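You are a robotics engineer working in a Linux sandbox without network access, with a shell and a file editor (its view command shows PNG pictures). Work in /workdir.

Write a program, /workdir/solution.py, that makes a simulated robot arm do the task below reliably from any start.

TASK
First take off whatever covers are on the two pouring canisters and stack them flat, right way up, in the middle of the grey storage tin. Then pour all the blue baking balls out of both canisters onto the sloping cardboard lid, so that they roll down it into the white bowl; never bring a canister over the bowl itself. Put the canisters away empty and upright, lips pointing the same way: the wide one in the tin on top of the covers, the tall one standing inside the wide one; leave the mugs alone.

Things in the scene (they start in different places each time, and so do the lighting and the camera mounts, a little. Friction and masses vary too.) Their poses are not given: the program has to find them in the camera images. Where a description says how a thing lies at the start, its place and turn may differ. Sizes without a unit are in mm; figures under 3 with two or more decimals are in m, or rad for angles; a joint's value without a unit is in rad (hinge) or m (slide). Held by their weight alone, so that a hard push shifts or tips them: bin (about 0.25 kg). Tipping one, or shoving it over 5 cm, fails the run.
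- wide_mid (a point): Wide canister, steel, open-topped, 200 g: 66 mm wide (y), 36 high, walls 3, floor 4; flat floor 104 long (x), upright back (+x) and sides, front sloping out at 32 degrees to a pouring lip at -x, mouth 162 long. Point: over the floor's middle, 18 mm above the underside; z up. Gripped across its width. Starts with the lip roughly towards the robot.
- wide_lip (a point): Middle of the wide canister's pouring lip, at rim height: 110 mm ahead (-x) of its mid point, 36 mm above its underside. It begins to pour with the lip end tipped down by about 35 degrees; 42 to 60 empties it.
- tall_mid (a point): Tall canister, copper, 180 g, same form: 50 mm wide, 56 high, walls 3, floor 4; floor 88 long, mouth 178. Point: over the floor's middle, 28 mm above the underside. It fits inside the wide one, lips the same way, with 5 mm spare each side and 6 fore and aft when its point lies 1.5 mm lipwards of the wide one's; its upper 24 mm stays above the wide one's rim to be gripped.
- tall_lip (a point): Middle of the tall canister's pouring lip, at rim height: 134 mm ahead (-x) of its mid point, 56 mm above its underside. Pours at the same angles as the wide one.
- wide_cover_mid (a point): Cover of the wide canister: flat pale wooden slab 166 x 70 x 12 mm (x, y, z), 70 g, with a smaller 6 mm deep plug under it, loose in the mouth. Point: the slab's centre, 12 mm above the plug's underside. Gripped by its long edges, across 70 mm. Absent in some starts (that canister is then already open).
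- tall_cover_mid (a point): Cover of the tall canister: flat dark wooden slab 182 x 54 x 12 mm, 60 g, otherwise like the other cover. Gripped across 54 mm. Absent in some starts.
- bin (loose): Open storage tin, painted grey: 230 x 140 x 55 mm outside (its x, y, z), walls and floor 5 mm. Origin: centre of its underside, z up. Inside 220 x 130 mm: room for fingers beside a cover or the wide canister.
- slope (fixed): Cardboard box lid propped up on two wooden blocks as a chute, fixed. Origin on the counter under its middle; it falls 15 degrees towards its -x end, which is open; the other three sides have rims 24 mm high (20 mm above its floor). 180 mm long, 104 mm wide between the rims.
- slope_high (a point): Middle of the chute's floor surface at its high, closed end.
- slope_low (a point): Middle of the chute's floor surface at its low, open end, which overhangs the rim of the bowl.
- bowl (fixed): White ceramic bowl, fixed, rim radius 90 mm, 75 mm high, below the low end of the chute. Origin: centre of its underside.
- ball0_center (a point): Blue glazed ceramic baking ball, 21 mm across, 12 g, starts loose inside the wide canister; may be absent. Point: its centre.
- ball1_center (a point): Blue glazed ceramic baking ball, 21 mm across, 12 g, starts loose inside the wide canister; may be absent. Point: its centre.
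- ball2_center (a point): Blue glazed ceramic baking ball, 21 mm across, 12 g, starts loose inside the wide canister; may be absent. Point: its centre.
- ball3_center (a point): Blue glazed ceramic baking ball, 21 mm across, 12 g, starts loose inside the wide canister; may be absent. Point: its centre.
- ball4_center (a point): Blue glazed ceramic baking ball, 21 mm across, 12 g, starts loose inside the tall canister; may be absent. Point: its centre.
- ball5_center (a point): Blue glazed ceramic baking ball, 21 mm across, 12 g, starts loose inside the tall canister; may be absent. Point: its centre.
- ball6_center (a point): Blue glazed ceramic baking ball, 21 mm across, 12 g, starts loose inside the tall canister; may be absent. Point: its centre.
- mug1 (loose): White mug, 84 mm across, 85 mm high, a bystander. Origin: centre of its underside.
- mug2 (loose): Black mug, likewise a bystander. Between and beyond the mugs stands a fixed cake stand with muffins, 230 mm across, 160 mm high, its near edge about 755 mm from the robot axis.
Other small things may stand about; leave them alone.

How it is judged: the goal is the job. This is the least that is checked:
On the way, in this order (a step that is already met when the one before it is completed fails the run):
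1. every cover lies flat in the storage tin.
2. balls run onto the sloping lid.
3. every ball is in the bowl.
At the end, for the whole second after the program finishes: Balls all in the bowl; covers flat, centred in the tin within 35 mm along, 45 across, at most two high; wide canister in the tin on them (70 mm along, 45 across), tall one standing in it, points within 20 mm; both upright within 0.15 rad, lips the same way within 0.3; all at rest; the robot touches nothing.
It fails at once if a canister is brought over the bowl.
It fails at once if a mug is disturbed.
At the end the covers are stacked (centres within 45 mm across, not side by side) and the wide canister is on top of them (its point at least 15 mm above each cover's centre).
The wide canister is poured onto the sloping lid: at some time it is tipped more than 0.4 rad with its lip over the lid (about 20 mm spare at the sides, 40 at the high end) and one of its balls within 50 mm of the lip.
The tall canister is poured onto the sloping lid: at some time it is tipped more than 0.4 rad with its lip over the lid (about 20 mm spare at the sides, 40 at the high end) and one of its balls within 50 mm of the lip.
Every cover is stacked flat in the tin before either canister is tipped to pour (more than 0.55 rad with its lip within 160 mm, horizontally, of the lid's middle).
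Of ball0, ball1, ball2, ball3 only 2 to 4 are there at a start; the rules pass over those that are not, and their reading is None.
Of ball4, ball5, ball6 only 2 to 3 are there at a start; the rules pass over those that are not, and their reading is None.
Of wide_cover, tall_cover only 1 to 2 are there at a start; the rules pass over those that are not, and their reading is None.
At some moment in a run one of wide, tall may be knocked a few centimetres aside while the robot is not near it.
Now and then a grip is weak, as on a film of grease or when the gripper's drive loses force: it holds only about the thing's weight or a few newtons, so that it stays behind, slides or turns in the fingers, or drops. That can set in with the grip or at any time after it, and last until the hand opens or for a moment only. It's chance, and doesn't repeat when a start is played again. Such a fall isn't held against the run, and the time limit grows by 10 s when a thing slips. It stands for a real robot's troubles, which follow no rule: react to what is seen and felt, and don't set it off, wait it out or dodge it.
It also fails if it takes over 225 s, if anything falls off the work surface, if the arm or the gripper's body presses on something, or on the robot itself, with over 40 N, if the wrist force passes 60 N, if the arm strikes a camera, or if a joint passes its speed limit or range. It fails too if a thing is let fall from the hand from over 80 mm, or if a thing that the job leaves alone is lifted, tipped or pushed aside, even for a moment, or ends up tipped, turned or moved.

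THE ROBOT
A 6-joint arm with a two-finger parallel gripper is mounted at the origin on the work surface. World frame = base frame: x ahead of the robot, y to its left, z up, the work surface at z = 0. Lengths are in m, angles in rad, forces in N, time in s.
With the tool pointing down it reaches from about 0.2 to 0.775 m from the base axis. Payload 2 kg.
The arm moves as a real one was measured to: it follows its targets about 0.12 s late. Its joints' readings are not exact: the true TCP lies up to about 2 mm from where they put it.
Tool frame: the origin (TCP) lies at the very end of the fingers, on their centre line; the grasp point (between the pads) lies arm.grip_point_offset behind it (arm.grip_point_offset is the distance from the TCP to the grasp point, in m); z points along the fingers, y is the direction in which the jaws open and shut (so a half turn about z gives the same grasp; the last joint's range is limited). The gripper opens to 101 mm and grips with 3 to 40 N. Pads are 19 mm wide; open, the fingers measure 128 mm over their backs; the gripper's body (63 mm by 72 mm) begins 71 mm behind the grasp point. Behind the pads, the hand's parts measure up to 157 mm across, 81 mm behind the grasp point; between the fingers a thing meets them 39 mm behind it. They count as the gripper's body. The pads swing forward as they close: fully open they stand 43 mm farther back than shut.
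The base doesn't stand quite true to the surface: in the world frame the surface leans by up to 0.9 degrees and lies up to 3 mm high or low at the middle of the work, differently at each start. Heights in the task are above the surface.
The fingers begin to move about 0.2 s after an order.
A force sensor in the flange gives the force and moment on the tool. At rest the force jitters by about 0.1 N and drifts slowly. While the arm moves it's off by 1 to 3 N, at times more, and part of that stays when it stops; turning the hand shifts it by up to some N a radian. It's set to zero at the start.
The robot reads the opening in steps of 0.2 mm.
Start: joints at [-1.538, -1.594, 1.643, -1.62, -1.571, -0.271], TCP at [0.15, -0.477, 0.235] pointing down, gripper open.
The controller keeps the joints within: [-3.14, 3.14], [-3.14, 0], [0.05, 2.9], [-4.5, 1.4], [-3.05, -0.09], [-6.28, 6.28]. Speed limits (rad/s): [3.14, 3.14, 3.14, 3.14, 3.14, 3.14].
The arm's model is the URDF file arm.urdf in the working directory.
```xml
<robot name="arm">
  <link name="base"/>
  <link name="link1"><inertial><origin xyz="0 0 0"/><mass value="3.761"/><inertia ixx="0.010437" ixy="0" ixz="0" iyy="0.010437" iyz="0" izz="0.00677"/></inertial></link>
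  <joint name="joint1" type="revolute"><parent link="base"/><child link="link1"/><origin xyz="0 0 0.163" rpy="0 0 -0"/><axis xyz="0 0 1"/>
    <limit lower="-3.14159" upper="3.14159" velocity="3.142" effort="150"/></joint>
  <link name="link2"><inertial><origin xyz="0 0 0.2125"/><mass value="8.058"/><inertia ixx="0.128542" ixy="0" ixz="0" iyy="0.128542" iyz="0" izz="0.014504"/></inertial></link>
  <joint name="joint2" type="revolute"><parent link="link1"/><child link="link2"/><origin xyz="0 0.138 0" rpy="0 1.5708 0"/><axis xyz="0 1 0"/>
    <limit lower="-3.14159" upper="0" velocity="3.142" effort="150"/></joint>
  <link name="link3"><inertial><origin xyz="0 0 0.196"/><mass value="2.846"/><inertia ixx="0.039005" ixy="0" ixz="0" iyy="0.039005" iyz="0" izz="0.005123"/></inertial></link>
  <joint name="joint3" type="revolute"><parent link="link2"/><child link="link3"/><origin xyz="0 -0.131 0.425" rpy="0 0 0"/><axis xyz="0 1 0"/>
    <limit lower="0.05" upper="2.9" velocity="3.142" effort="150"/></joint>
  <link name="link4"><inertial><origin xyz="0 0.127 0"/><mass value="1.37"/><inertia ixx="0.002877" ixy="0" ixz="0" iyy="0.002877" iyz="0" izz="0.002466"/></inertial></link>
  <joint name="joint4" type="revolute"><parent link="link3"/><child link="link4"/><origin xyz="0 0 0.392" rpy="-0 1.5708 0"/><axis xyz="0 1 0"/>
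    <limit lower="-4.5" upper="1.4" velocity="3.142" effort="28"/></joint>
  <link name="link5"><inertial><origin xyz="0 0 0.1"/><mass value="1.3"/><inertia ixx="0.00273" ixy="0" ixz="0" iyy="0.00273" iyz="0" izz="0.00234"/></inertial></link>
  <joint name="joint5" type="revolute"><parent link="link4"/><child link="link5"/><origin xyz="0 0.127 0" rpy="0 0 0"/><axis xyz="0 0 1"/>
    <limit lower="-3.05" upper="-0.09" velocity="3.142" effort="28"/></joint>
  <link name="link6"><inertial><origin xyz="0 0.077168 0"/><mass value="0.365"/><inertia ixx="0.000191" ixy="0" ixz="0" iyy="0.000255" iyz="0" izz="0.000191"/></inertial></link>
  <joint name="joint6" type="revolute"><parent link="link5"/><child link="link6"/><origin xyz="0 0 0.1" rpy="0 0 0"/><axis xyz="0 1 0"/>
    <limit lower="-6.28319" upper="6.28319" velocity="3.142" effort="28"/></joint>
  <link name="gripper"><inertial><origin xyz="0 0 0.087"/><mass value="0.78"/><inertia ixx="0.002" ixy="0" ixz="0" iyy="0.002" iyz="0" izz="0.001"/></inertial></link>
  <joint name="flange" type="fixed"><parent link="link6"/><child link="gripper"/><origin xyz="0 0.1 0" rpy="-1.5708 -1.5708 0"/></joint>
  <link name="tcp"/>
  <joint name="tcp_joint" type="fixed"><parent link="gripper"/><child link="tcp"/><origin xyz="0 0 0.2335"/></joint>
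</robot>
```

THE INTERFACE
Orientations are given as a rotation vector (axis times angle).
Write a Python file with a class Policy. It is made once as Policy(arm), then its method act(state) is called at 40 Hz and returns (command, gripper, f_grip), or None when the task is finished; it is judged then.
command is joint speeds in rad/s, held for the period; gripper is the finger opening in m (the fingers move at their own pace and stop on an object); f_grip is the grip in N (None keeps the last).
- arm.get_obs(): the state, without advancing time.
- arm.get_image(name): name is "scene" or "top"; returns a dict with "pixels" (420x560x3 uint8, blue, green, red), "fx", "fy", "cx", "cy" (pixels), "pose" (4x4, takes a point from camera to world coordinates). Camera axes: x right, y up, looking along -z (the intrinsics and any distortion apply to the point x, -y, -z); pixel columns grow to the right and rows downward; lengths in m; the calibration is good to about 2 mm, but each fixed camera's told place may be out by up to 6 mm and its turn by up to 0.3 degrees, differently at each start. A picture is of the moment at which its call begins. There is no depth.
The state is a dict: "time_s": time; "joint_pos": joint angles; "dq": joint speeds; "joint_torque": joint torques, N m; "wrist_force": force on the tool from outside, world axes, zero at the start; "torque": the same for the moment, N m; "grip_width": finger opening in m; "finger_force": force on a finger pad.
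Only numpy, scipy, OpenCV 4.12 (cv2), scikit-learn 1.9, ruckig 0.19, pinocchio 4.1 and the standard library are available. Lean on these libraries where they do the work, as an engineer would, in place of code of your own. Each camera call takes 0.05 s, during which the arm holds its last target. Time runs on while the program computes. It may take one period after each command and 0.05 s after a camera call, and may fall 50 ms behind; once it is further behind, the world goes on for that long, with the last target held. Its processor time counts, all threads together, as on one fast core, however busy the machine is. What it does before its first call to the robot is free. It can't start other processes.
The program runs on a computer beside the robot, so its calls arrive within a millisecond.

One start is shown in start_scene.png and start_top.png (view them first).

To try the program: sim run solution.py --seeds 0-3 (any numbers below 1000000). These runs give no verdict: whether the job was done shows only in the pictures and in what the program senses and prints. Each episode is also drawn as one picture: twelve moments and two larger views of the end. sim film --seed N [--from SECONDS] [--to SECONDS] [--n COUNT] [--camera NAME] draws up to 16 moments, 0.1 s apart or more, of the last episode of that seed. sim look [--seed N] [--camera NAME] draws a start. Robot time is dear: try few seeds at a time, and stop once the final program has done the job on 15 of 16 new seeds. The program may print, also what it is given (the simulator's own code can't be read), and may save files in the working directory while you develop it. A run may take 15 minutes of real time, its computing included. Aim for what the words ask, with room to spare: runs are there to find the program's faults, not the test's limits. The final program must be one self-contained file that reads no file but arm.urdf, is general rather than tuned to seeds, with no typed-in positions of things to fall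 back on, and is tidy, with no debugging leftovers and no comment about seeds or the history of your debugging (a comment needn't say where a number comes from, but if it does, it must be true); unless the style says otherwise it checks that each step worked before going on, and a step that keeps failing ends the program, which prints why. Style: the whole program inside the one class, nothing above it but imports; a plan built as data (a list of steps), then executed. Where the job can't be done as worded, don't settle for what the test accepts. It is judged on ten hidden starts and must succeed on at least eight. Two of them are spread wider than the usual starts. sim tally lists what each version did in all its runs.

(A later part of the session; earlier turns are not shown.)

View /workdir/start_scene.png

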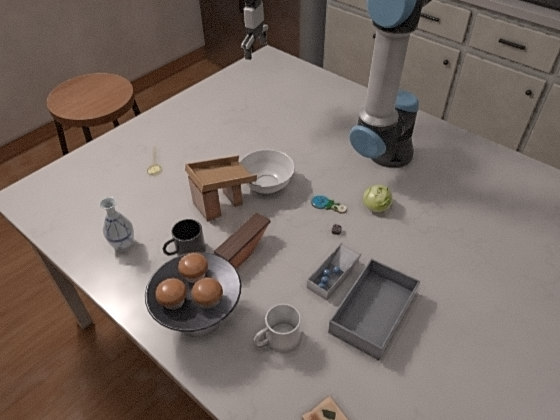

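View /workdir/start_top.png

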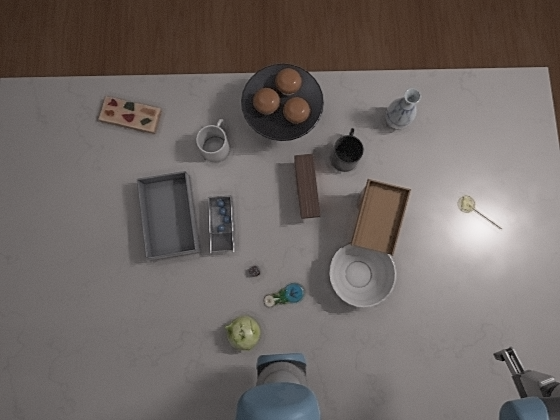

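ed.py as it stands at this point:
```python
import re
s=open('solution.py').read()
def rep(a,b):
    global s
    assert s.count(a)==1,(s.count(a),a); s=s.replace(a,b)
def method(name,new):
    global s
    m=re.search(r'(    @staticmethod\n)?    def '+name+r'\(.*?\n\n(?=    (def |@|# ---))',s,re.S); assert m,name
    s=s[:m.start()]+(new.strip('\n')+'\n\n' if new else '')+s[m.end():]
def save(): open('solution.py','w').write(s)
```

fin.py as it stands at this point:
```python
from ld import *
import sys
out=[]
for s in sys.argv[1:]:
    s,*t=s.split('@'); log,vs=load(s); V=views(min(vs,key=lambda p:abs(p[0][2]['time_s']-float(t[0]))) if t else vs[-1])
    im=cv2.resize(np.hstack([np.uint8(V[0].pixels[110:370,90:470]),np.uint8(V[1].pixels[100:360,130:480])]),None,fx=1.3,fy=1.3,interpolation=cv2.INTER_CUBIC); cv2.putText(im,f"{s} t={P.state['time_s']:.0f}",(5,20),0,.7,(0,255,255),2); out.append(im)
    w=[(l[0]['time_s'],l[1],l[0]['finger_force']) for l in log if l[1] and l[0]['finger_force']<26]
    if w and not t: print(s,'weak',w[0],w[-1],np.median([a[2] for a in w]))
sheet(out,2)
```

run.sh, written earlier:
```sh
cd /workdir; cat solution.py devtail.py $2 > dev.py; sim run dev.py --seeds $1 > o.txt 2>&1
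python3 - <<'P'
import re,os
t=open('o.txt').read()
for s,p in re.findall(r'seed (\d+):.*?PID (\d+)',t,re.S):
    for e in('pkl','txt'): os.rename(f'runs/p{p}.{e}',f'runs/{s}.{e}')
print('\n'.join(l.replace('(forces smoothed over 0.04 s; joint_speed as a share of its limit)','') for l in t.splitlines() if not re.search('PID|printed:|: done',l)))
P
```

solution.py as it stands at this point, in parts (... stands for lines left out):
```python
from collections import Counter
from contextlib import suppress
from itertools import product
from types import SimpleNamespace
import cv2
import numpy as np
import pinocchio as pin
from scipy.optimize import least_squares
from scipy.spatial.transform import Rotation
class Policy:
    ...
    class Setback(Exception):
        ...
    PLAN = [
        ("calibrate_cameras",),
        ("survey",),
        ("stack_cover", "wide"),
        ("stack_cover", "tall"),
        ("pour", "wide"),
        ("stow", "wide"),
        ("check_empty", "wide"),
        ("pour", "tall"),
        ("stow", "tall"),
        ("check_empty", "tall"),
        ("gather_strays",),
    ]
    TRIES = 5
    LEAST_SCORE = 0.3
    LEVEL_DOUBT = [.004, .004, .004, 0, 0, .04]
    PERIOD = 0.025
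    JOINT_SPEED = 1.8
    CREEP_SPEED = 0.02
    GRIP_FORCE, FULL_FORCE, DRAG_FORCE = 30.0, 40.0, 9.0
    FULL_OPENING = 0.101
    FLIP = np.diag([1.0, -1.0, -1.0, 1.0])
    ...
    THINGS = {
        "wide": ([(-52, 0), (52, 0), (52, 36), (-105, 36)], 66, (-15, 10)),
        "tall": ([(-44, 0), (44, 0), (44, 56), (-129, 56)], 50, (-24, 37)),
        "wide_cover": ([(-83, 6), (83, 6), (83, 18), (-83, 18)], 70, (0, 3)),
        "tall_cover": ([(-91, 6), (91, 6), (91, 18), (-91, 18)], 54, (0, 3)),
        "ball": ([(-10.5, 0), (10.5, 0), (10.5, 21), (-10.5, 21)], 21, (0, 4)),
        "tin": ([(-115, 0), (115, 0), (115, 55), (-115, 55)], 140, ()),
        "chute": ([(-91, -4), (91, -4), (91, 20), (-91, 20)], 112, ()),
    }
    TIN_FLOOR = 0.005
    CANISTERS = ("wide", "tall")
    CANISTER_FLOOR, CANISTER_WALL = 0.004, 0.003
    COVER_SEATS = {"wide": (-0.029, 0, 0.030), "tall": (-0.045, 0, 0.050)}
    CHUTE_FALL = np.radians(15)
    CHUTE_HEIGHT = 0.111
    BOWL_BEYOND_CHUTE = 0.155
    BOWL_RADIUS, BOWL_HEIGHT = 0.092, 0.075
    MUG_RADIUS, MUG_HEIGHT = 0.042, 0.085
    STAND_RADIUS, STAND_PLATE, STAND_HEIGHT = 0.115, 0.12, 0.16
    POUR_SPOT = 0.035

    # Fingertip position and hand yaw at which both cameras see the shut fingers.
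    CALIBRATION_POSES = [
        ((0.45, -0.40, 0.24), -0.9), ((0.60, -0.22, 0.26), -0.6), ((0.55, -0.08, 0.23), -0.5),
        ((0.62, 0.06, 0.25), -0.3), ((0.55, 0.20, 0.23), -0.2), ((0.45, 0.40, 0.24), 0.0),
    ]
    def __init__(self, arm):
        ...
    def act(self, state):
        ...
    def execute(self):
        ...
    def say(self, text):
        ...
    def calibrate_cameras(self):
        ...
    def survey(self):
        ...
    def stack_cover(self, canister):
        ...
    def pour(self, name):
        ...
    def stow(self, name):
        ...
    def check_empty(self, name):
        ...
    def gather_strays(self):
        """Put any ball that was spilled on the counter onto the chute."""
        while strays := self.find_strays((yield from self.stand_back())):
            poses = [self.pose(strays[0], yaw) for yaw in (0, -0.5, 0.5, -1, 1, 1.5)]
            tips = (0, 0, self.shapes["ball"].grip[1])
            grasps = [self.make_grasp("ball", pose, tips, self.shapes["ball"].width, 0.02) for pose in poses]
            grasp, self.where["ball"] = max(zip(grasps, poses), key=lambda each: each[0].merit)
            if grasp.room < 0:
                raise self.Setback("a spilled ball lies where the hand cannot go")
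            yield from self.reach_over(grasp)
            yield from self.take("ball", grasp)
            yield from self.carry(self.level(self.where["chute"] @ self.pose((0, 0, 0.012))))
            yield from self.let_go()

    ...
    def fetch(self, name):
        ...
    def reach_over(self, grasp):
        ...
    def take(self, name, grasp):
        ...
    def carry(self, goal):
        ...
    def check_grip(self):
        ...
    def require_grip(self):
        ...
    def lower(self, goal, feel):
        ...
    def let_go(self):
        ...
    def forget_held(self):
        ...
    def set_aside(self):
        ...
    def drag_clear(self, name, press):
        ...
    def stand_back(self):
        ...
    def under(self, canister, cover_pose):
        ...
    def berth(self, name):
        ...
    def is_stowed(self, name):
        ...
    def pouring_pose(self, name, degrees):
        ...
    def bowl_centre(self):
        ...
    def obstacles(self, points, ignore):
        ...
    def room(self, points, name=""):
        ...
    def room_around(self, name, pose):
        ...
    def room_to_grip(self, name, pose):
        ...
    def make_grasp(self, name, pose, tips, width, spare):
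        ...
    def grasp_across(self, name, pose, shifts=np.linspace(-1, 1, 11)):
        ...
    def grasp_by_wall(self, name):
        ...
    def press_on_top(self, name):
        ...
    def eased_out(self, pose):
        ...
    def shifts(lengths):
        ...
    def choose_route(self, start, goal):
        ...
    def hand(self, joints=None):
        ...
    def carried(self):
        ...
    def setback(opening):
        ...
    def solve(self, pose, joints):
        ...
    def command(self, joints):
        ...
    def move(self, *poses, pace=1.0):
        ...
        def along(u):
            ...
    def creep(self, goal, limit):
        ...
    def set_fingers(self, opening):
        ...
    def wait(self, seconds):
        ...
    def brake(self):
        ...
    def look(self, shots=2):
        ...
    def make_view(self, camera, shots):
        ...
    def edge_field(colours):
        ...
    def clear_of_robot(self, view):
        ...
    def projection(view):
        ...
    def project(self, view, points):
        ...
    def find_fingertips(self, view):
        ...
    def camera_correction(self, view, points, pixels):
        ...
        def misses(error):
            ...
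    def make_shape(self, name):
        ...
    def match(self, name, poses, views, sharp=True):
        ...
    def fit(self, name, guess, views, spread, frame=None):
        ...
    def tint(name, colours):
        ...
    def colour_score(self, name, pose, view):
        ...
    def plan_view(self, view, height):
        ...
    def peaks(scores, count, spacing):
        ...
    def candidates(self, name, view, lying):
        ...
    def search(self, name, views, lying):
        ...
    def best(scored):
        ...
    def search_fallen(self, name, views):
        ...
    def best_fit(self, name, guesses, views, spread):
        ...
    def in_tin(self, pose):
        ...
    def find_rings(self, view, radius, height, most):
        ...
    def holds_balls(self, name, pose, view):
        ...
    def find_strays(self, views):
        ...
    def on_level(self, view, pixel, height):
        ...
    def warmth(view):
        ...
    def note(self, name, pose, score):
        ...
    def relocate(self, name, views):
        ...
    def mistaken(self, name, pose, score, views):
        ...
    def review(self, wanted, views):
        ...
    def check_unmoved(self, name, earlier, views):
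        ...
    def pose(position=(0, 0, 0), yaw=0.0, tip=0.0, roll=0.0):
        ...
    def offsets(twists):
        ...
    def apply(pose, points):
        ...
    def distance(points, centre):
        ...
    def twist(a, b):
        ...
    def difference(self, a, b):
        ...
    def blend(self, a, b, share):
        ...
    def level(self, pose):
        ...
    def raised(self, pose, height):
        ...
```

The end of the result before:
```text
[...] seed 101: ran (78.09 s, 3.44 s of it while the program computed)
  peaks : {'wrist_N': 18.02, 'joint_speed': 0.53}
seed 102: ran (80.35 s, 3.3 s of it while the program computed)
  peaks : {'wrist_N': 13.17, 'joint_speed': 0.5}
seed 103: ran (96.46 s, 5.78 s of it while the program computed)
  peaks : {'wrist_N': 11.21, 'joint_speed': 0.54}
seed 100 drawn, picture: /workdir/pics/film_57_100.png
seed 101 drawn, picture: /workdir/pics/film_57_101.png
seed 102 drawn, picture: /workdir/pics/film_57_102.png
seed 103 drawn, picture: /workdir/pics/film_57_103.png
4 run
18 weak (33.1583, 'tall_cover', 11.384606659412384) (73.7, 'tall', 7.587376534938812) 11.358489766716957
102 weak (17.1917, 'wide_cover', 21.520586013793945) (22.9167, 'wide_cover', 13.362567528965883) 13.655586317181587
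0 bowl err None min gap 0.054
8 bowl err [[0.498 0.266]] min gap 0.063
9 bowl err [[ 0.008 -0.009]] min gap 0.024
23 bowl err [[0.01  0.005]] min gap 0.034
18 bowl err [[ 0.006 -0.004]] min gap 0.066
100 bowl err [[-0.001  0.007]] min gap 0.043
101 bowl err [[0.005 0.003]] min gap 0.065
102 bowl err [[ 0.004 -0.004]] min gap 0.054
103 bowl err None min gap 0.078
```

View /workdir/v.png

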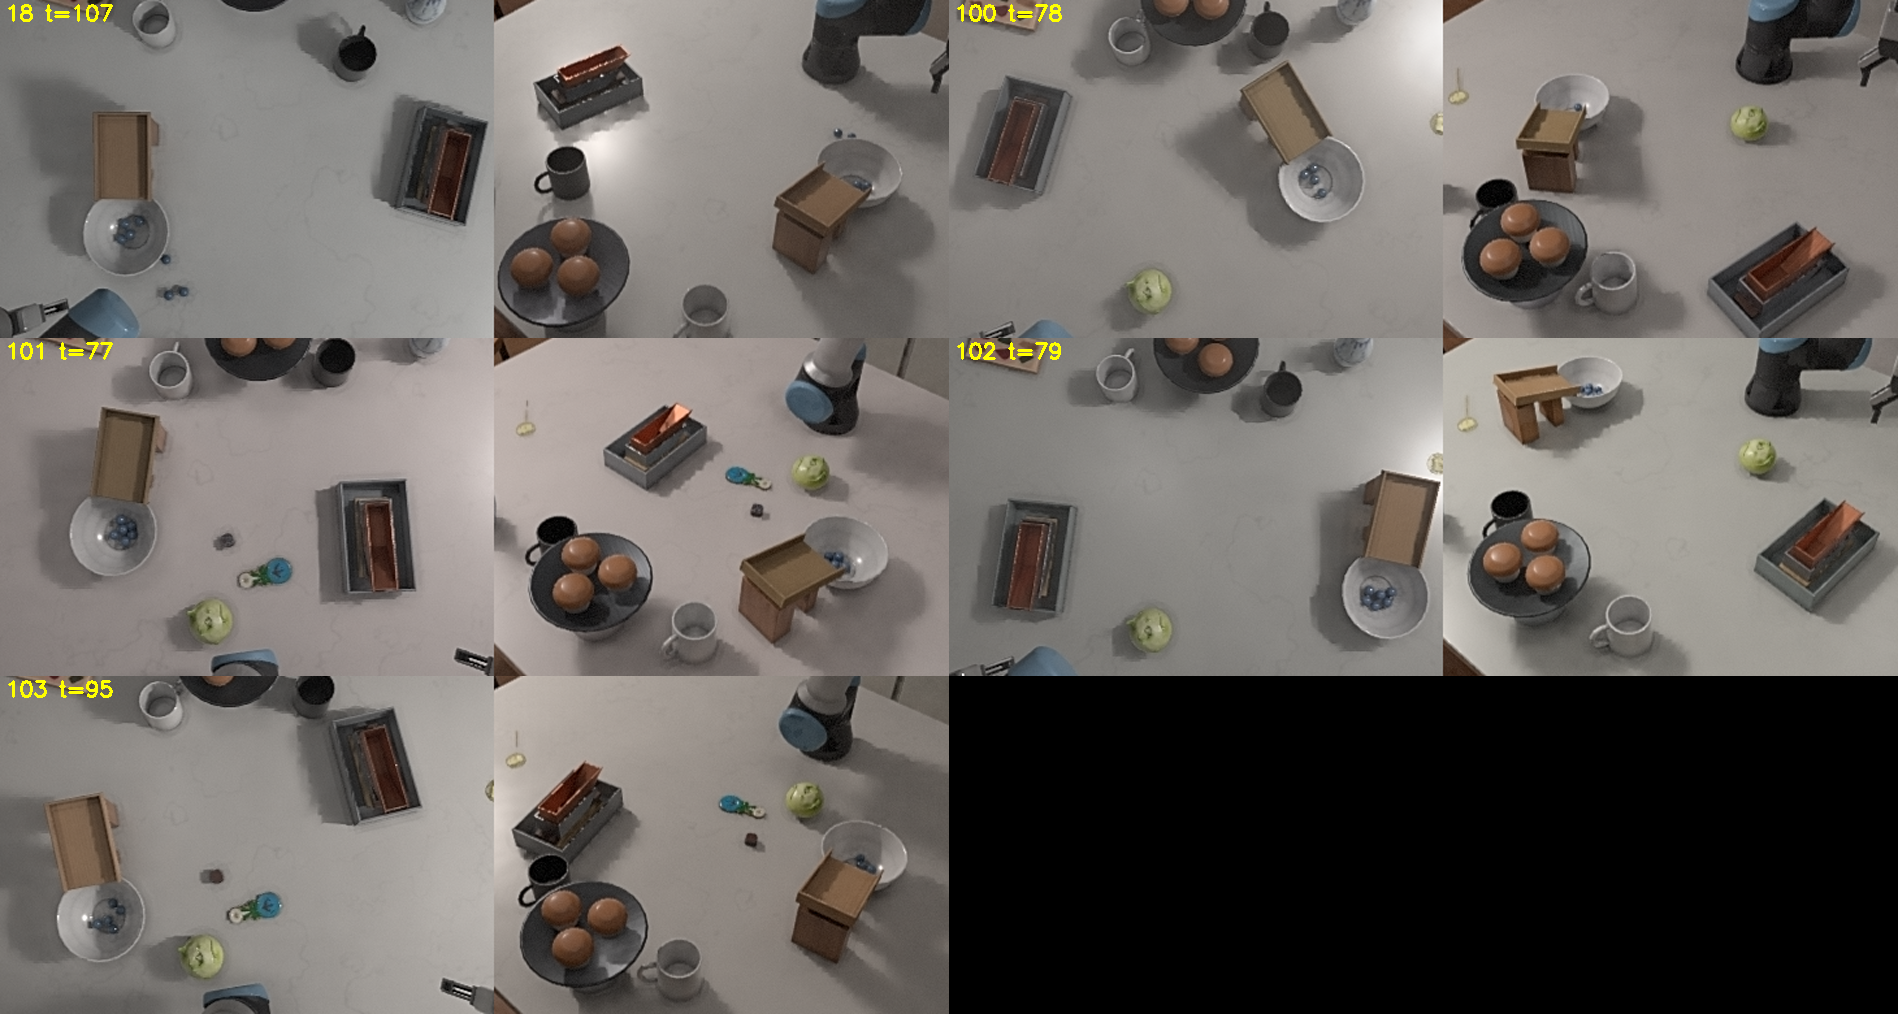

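```bash
cd /workdir; cat > e8.py <<'E'
from ed import *
rep("self.pose(strays[0], yaw) for yaw in","self.pose(stray, yaw) for stray in strays for yaw in")
rep("BOWL_BEYOND_CHUTE = 0.155","BOWL_BEYOND_CHUTE = 0.149")
rep("0.092, 0.075","0.094, 0.075")
save()
E
python3 e8.py; bash run.sh 102 inj2.py; python3 fin.py 102; awk 'length>120{print FILENAME": "FNR}' solution.py; sed -n 1,420p solution.py
```

View /workdir/v.png

```text
seed 102: ran (112.02 s, 3.5 s of it while the program computed)
  peaks : {'wrist_N': 13.64, 'joint_speed': 0.55}
      61.3 s  INJECT spill
      87.5 s  gather_strays: the hand met something on its way to ball
      93.3 s  gather_strays: the hand met something on its way to ball
      99.0 s  gather_strays: the hand met something on its way to ball
     104.8 s  gather_strays: the hand met something on its way to ball
     110.5 s  gather_strays: the hand met something on its way to ball
     110.7 s  giving up: gather_strays failed 5 times
seed 102 drawn, picture: /workdir/pics/film_58_102.png
1 run
solution.py: 886
solution.py: 889
from collections import Counter
from contextlib import suppress
from itertools import product
from types import SimpleNamespace

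import cv2
import numpy as np
import pinocchio as pin
from scipy.optimize import least_squares
from scipy.spatial.transform import Rotation


class Policy:
    """Uncovers two canisters, pours their balls down the chute and nests them in the tin.

    The job is the list in PLAN. Each step is a generator that yields one joint-speed command
    per period, checks its own result and raises Setback if it has to be tried again.

    Poses are 4x4 matrices. A thing's frame has its origin on its underside and z up; the
    chute's lies in the middle of its floor. The hand frame is the TCP frame turned z up.
    """

    class Setback(Exception):
        """A step did not work."""

    PLAN = [
        ("calibrate_cameras",),
        ("survey",),
        ("stack_cover", "wide"),
        ("stack_cover", "tall"),
        ("pour", "wide"),
        ("stow", "wide"),
        ("check_empty", "wide"),
        ("pour", "tall"),
        ("stow", "tall"),
        ("check_empty", "tall"),
        ("gather_strays",),
    ]
    TRIES = 5
    LEAST_SCORE = 0.3
    LEVEL_DOUBT = [.004, .004, .004, 0, 0, .04]

    PERIOD = 0.025
    JOINT_SPEED = 1.8
    CREEP_SPEED = 0.02
    GRIP_FORCE, FULL_FORCE, DRAG_FORCE = 30.0, 40.0, 9.0
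    FULL_OPENING = 0.101
    FLIP = np.diag([1.0, -1.0, -1.0, 1.0])

    # Side profile as the cameras see it (x, z; anticlockwise), width and where the fingertips go (x, z), in mm.
    THINGS = {
        "wide": ([(-52, 0), (52, 0), (52, 36), (-105, 36)], 66, (-15, 10)),
        "tall": ([(-44, 0), (44, 0), (44, 56), (-129, 56)], 50, (-24, 37)),
        "wide_cover": ([(-83, 6), (83, 6), (83, 18), (-83, 18)], 70, (0, 3)),
        "tall_cover": ([(-91, 6), (91, 6), (91, 18), (-91, 18)], 54, (0, 3)),
        "ball": ([(-10.5, 0), (10.5, 0), (10.5, 21), (-10.5, 21)], 21, (0, 4)),
        "tin": ([(-115, 0), (115, 0), (115, 55), (-115, 55)], 140, ()),
        "chute": ([(-91, -4), (91, -4), (91, 20), (-91, 20)], 112, ()),
    }
    TIN_FLOOR = 0.005
    CANISTERS = ("wide", "tall")
    CANISTER_FLOOR, CANISTER_WALL = 0.004, 0.003
    COVER_SEATS = {"wide": (-0.029, 0, 0.030), "tall": (-0.045, 0, 0.050)}
    CHUTE_FALL = np.radians(15)
    CHUTE_HEIGHT = 0.111
    BOWL_BEYOND_CHUTE = 0.149
    BOWL_RADIUS, BOWL_HEIGHT = 0.094, 0.075
    MUG_RADIUS, MUG_HEIGHT = 0.042, 0.085
    STAND_RADIUS, STAND_PLATE, STAND_HEIGHT = 0.115, 0.12, 0.16
    POUR_SPOT = 0.035

    # Fingertip position and hand yaw at which both cameras see the shut fingers.
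    CALIBRATION_POSES = [
        ((0.45, -0.40, 0.24), -0.9), ((0.60, -0.22, 0.26), -0.6), ((0.55, -0.08, 0.23), -0.5),
        ((0.62, 0.06, 0.25), -0.3), ((0.55, 0.20, 0.23), -0.2), ((0.45, 0.40, 0.24), 0.0),
    ]

    def __init__(self, arm):
        cv2.setNumThreads(1)
        self.arm = arm
        self.model = pin.buildModelFromUrdf("arm.urdf")
        self.data = self.model.createData()
        self.tcp = self.model.getFrameId("tcp")
        self.rng = np.random.default_rng(0)
        self.shapes = {name: self.make_shape(name) for name in self.THINGS}
        self.camera_fix = {"top": np.eye(4), "scene": np.eye(4)}
        self.state = None
        self.target = None
        self.speed = np.zeros(6)
        self.opening = self.FULL_OPENING
        self.force = self.GRIP_FORCE
        self.where = {}
        self.round_things = []
        self.scores = {}
        self.home = {}
        self.first_views = None
        self.done = set()
        self.failures = Counter()
        self.blocked = Counter()
        self.held = None
        self.empty_width = 0.0
        self.weak_for = 0.0
        self.needs_firm_grip = False
        self.in_hand = np.eye(4)
        self.commands = self.execute()

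    def act(self, state):
        self.state = state
        if self.target is None:
            self.target = np.array(state["joint_pos"])
        self.speed = next(self.commands, None)
        if self.speed is None:
            return None
        self.target = self.target + self.speed * self.PERIOD
        weak = self.held and state["finger_force"] < 0.75 * self.GRIP_FORCE
        self.weak_for = self.weak_for + self.PERIOD if weak else 0.0
        if weak or not self.held:
            self.force = self.FULL_FORCE if weak else self.GRIP_FORCE
        return self.speed, self.opening, self.force

    def execute(self):
        """Keep doing the first step of the plan that is not done."""
        while step := next((step for step in self.PLAN if step not in self.done), None):
            label = " ".join(step)
            try:
                yield from getattr(self, step[0])(*step[1:])
                self.done.add(step)
                self.say(f"{label}: done")
            except self.Setback as why:
                self.say(f"{label}: {why}")
                yield from self.brake()
                self.failures[step] += 1
                if self.failures[step] == self.TRIES:
                    self.say(f"giving up: {label} failed {self.TRIES} times")
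                    return

    def say(self, text):
        print(f"{self.state['time_s']:6.1f} s  {text}")

    # ---------------------------------------------------------------- the steps of the plan

    def calibrate_cameras(self):
        """Correct each camera's told pose by showing it the fingertips at known places."""
        self.opening = 0.0
        self.camera_fix = {camera: np.eye(4) for camera in self.camera_fix}
        points, pixels = [], []
        for point, yaw in self.CALIBRATION_POSES:
            yield from self.move(self.pose(point, yaw, 0.9))
            views = yield from self.look(shots=1)
            points.append(self.hand()[:3, 3])
            pixels.append([self.find_fingertips(view) for view in views])
        for view, seen in zip(views, np.swapaxes(pixels, 0, 1)):
            self.camera_fix[view.name] = self.camera_correction(view, points, seen)

    def survey(self):
        """Find the chute, the tin, the bystanders, the canisters and whichever covers there are."""
        views = yield from self.stand_back()
        self.where = {}
        sloping = self.pose((0, 0, self.CHUTE_HEIGHT), tip=self.CHUTE_FALL)
        for name, lying in (("chute", sloping), ("tin", self.pose())):
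            self.note(name, *self.best(self.search(name, views, lying)))
        for name in self.CANISTERS:
            cover, seat = name + "_cover", self.pose(self.COVER_SEATS[name])
            bare, bare_score = self.best(
                (pose, score + (0.1 if self.holds_balls(name, pose, views[0]) else -0.1))
                for pose, score in self.search(name, views, self.pose()))
            covered, covered_score = self.best(self.search(cover, views, seat))
            if covered_score > bare_score:
                self.note(cover, covered, covered_score)
                self.where[name] = self.under(name, covered)
            else:
                self.note(name, bare, bare_score - 0.1)
        self.home, self.first_views = dict(self.where), views
        rims = self.find_rings(views[0], self.MUG_RADIUS, self.MUG_HEIGHT, 8)
        mugs = [centre for centre in rims if self.room(np.array([[*centre, 0]])) > 0.8 * self.MUG_RADIUS]
        stands = self.find_rings(views[0], self.STAND_RADIUS, self.STAND_PLATE, 1)
        self.round_things = ([(centre, self.MUG_RADIUS, self.MUG_HEIGHT) for centre in mugs]
                             + [(centre, self.STAND_RADIUS, self.STAND_HEIGHT) for centre in stands])

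    def stack_cover(self, canister):
        if canister + "_cover" in self.where:
            yield from self.stow(canister + "_cover")

    def pour(self, name):
        """Tip a canister with its lip low over the upper half of the chute."""
        yield from self.fetch(name)
        ready = self.raised(self.pouring_pose(name, 15), 0.015)
        self.needs_firm_grip = True
        try:
            yield from self.carry(ready)
            yield from self.require_grip()
            yield from self.move(self.pouring_pose(name, 28), pace=0.4)
            yield from self.require_grip()
            yield from self.move(*[self.pouring_pose(name, angle) for angle in range(31, 56, 3)], pace=0.13)
            yield from self.wait(0.6)
            yield from self.require_grip()
        except self.Setback:
            self.needs_firm_grip = False
            if self.held:
                yield from self.brake()
                if self.carried()[2, 0] > 0.3:  # tip it back first, so that no ball misses the chute
                    yield from self.move(self.raised(self.carried(), 0.015))
                    yield from self.move(self.raised(ready, 0.015))
                yield from self.set_aside()
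            raise
        self.needs_firm_grip = False
        yield from self.move(self.raised(self.pouring_pose(name, 35), 0.015), ready)

    def stow(self, name):
        """Put a thing on top of the stack in the tin."""
        yield from self.fetch(name)
        goal = self.berth(name)
        above = self.raised(goal, max(0.05, 0.08 - goal[2, 3]))
        yield from self.carry(above)
        if not (yield from self.lower(goal, 0.04 if name == "tall" else 0.012)) and name in self.CANISTERS:
            yield from self.set_aside()
            raise self.Setback(f"{name} met something on its way into the tin")
        yield from self.let_go()
        self.scores[name] = self.LEAST_SCORE + 0.15
        self.relocate(name, (yield from self.stand_back()))
        if not self.is_stowed(name):
            raise self.Setback(f"{name} does not lie where it should")

    def check_empty(self, name):
        """Look into a stowed canister; if a ball is left, have it poured once more."""
        views = yield from self.stand_back()
        if self.holds_balls(name, self.where[name], views[0]):
            if not self.failures["check_empty", name]:
                self.done -= {("pour", name), ("stow", name)}
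            raise self.Setback(f"a ball is left in {name}")

    def gather_strays(self):
        """Put any ball that was spilled on the counter onto the chute."""
        while strays := self.find_strays((yield from self.stand_back())):
            poses = [self.pose(stray, yaw) for stray in strays for yaw in (0, -0.5, 0.5, -1, 1, 1.5)]
            tips = (0, 0, self.shapes["ball"].grip[1])
            grasps = [self.make_grasp("ball", pose, tips, self.shapes["ball"].width, 0.02) for pose in poses]
            grasp, self.where["ball"] = max(zip(grasps, poses), key=lambda each: each[0].merit)
            if grasp.room < 0:
                raise self.Setback("a spilled ball lies where the hand cannot go")
            yield from self.reach_over(grasp)
            yield from self.take("ball", grasp)
            yield from self.carry(self.level(self.where["chute"] @ self.pose((0, 0, 0.012))))
            yield from self.let_go()

    # ---------------------------------------------------------------- handling

    def fetch(self, name):
        """Find a thing afresh and take it, unless it is in the hand already."""
        if self.held == name:
            return
        views = yield from self.stand_back()
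        self.review(name, views)
        if self.where[name][2, 2] < 0.7:
            raise self.Setback(f"{name} has fallen over")
        grasp = self.grasp_across(name, self.where[name])
        hemmed_in = grasp.room < 0.002 or self.blocked[name] >= 2
        if hemmed_in:
            grasp = self.grasp_by_wall(name) if name in self.CANISTERS else self.press_on_top(name)
        yield from self.reach_over(grasp)
        self.check_unmoved(name, views, (yield from self.look()))
        if hemmed_in and name not in self.CANISTERS:
            yield from self.drag_clear(name, grasp)
            raise self.Setback(f"{name} had to be slid into the open first")
        yield from self.take(name, grasp)
        if hemmed_in or (name == "tall" and self.in_tin(self.where[name])):
            yield from self.set_aside()
            raise self.Setback(f"{name} had to be moved into the open first")

    def reach_over(self, grasp):
        self.opening = grasp.opening
        near = grasp.pose @ self.pose((0, 0, grasp.depth))
        yield from self.move(self.raised(near, max(0.07, 0.19 - near[2, 3])))

    def take(self, name, grasp):
        """Come down from over a thing, feeling the way wherever it is tight, and grip it."""
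        above = self.carried()
        feel = grasp.depth + (0.003 if grasp.room > 0.005 else 0.06)
        yield from self.move(grasp.pose @ self.pose((0, 0, feel)))
        short = yield from self.creep(grasp.pose, 5.0)
        problem = f"the hand met something on its way to {name}"
        if short < 0.4 * grasp.depth:
            yield from self.set_fingers(max(0, grasp.width - 0.016))
            width = self.state["grip_width"]
            if abs(width - grasp.width) < 0.0025:
                self.held, self.in_hand = name, np.linalg.inv(self.carried()) @ self.where[name]
                self.empty_width = max(width - 0.006, width / 3)
                self.blocked[name] = 0
                return
            problem = f"the fingers closed to {width * 1000:.0f} mm on {name}"
            yield from self.set_fingers(grasp.opening)
        self.blocked[name] += 1
        yield from self.move(above)
        raise self.Setback(problem)

    def carry(self, goal):
        """Lift the held thing, take it across by a safe way and bring it to the goal."""
        yield from self.move(self.eased_out(self.carried()), pace=0.3)
        for waypoint in self.choose_route(self.carried(), goal):
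            yield from self.move(waypoint, pace=0.7)

    def check_grip(self):
        """Measure how the held thing sits between the pads; False if it has slid or turned much."""
        views = yield from self.look()
        hand = self.hand()
        pads = hand @ self.pose((0, 0, self.setback(self.state["grip_width"]) + 0.01))
        believed = hand @ self.in_hand
        pose, score = self.fit(self.held, believed, views, [.002, .001, .001, 0, .005, 0], pads)
        for tip in (0,) if score > 0.55 else np.arange(-0.9, 1, 0.3):
            guess = pads @ self.pose(tip=tip) @ np.linalg.inv(pads) @ believed
            slipped, slipped_score = self.fit(self.held, guess, views, [.009, .001, .006, 0, .12, 0], pads)
            if slipped_score - 0.07 > score:
                pose, score = slipped, slipped_score - 0.07
        # Sideways the pads place the thing better than the cameras can.
        sideways = self.in_hand[1, 3]
        self.in_hand = np.linalg.inv(hand) @ pose
        self.in_hand[1, 3] = sideways
        shift, turn = self.difference(believed, pose)
        return shift < 0.012 and turn < 0.17

    def require_grip(self):
        if not (yield from self.check_grip()):
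            raise self.Setback(f"{self.held} shifted in the fingers")

    def lower(self, goal, feel):
        """Bring the held thing down, feeling for its support; False if it is stopped early."""
        above = self.carried()
        for _ in range(2):
            firm = yield from self.check_grip()
            yield from self.move(above, pace=0.6)
            if firm:
                yield from self.move(self.raised(goal, feel), pace=0.5)
                break
            feel = 0.045
        return (yield from self.creep(self.raised(goal, -0.008), 4.0)) < 0.018

    def let_go(self):
        self.forget_held()
        yield from self.set_fingers(self.state["grip_width"] + 0.012)

    def forget_held(self):
        self.where[self.held] = self.hand() @ self.in_hand
        self.scores.pop(self.held, None)
        self.held, self.in_hand = None, np.eye(4)

    def set_aside(self):
        """Stand the held canister where it was taken or about where it started, with room for a new grip."""
        name, home = self.held, self.home[self.held]
        spots = [home @ self.pose((0, y, 0)) for y in (0, -0.015, 0.015, -0.03, 0.03, -0.05, 0.05)]
        if abs(self.where[name][2, 3] - home[2, 3]) < 0.005:
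            spots.insert(0, self.level(self.where[name]))
        spot = max(spots, key=lambda spot: self.room_to_grip(name, spot))
        yield from self.carry(self.raised(spot, 0.045))
        yield from self.lower(spot, 0.02)
        yield from self.let_go()

    def drag_clear(self, name, press):
        """Press the shut fingers on a cover and slide it, with its canister if any, into the open."""
        pose = self.where[name]
        shift = max(self.shifts((0.015, 0.03, 0.045)), key=lambda shift: (
            self.room_to_grip(name, self.pose(shift) @ pose) - 0.03 * np.linalg.norm(shift)
            - 0.02 * self.distance(pose[:3, 3] + shift, self.home[name][:2, 3])))
        yield from self.move(self.raised(press.pose, 0.015))
        yield from self.wait(0.2)
        unloaded = self.state["wrist_force"][2]
        yield from self.creep(self.raised(press.pose, -0.008), 3.0)
        for stride in [np.zeros(3)] * 20 + [shift / 70] * 70:
            rise = 4e-6 * (self.state["wrist_force"][2] - unloaded - self.DRAG_FORCE)
            yield from self.command(self.solve(self.pose(stride + (0, 0, rise)) @ self.carried(), self.target))
        self.blocked[name] = 0

    def stand_back(self):
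        """Withdraw the empty hand from the cameras' view of the work, and look."""
        hand = self.carried()
        side = np.copysign(1, hand[1, 3])
        yield from self.move(self.raised(hand, max(0, 0.19 - hand[2, 3])))
        yield from self.move(self.pose((0.2, 0.36 * side, 0.23), 0.3 * side))
        return (yield from self.look())

    # ---------------------------------------------------------------- choosing poses and ways

    def under(self, canister, cover_pose):
        """A canister's pose, given that of the cover seated on it."""
        return self.level(cover_pose) @ np.linalg.inv(self.pose(self.COVER_SEATS[canister]))

    def berth(self, name):
        """Where a thing is to lie in the tin."""
        if name == "tall":
            return self.level(self.where["wide"]) @ self.pose((-0.0025, 0, self.CANISTER_FLOOR))
        order = ["wide_cover", "tall_cover", "wide"]
        below = [self.shapes[cover].height for cover in order[:order.index(name)] if cover in self.where]
        return self.where["tin"] @ self.pose((0.022 if name == "wide" else 0, 0, self.TIN_FLOOR + sum(below)))

    def is_stowed(self, name):
        error = np.abs(self.twist(np.eye(4), np.linalg.inv(self.berth(name)) @ self.where[name]))
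        return np.all(error < (0.012, 0.012, 0.009, 0.1, 0.1, 0.15))

    def pouring_pose(self, name, degrees):
        """The canister tipped by an angle, as low as the chute's floor and end rim allow."""
        outline = self.shapes[name].outline
        tipped = self.pose(tip=np.radians(degrees) - self.CHUTE_FALL) @ self.pose(-outline[3])
        x, _, z = self.apply(tipped, outline[[3, 0, 1]]).T
        rim_x, _, rim_z = self.shapes["chute"].outline[2]
        height = rim_z + 0.01 - np.interp(rim_x - self.POUR_SPOT, x, z)
        return self.where["chute"] @ self.pose((self.POUR_SPOT, 0, height)) @ tipped

    def bowl_centre(self):
        return self.apply(self.level(self.where["chute"]), (-self.BOWL_BEYOND_CHUTE, 0, 0))[:2]

    def obstacles(self, points, ignore):
        """For each obstacle: its name, the points' signed horizontal distances from it, its height."""
        yield "bowl", self.distance(points, self.bowl_centre()) - self.BOWL_RADIUS, self.BOWL_HEIGHT
        for centre, radius, height in self.round_things:
            yield "bystander", self.distance(points, centre) - radius - 0.004, height
        for name, pose in self.where.items():
            if name not in ignore:
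                back = np.linalg.inv(self.level(pose))
                corners, local = self.apply(back @ pose, self.shapes[name].top), self.apply(back, points)
                beyond = np.maximum(corners.min(0) - local, local - corners.max(0))[..., :2]
                gap = np.linalg.norm(np.maximum(beyond, 0), axis=-1) + np.minimum(beyond.max(-1), 0)
```

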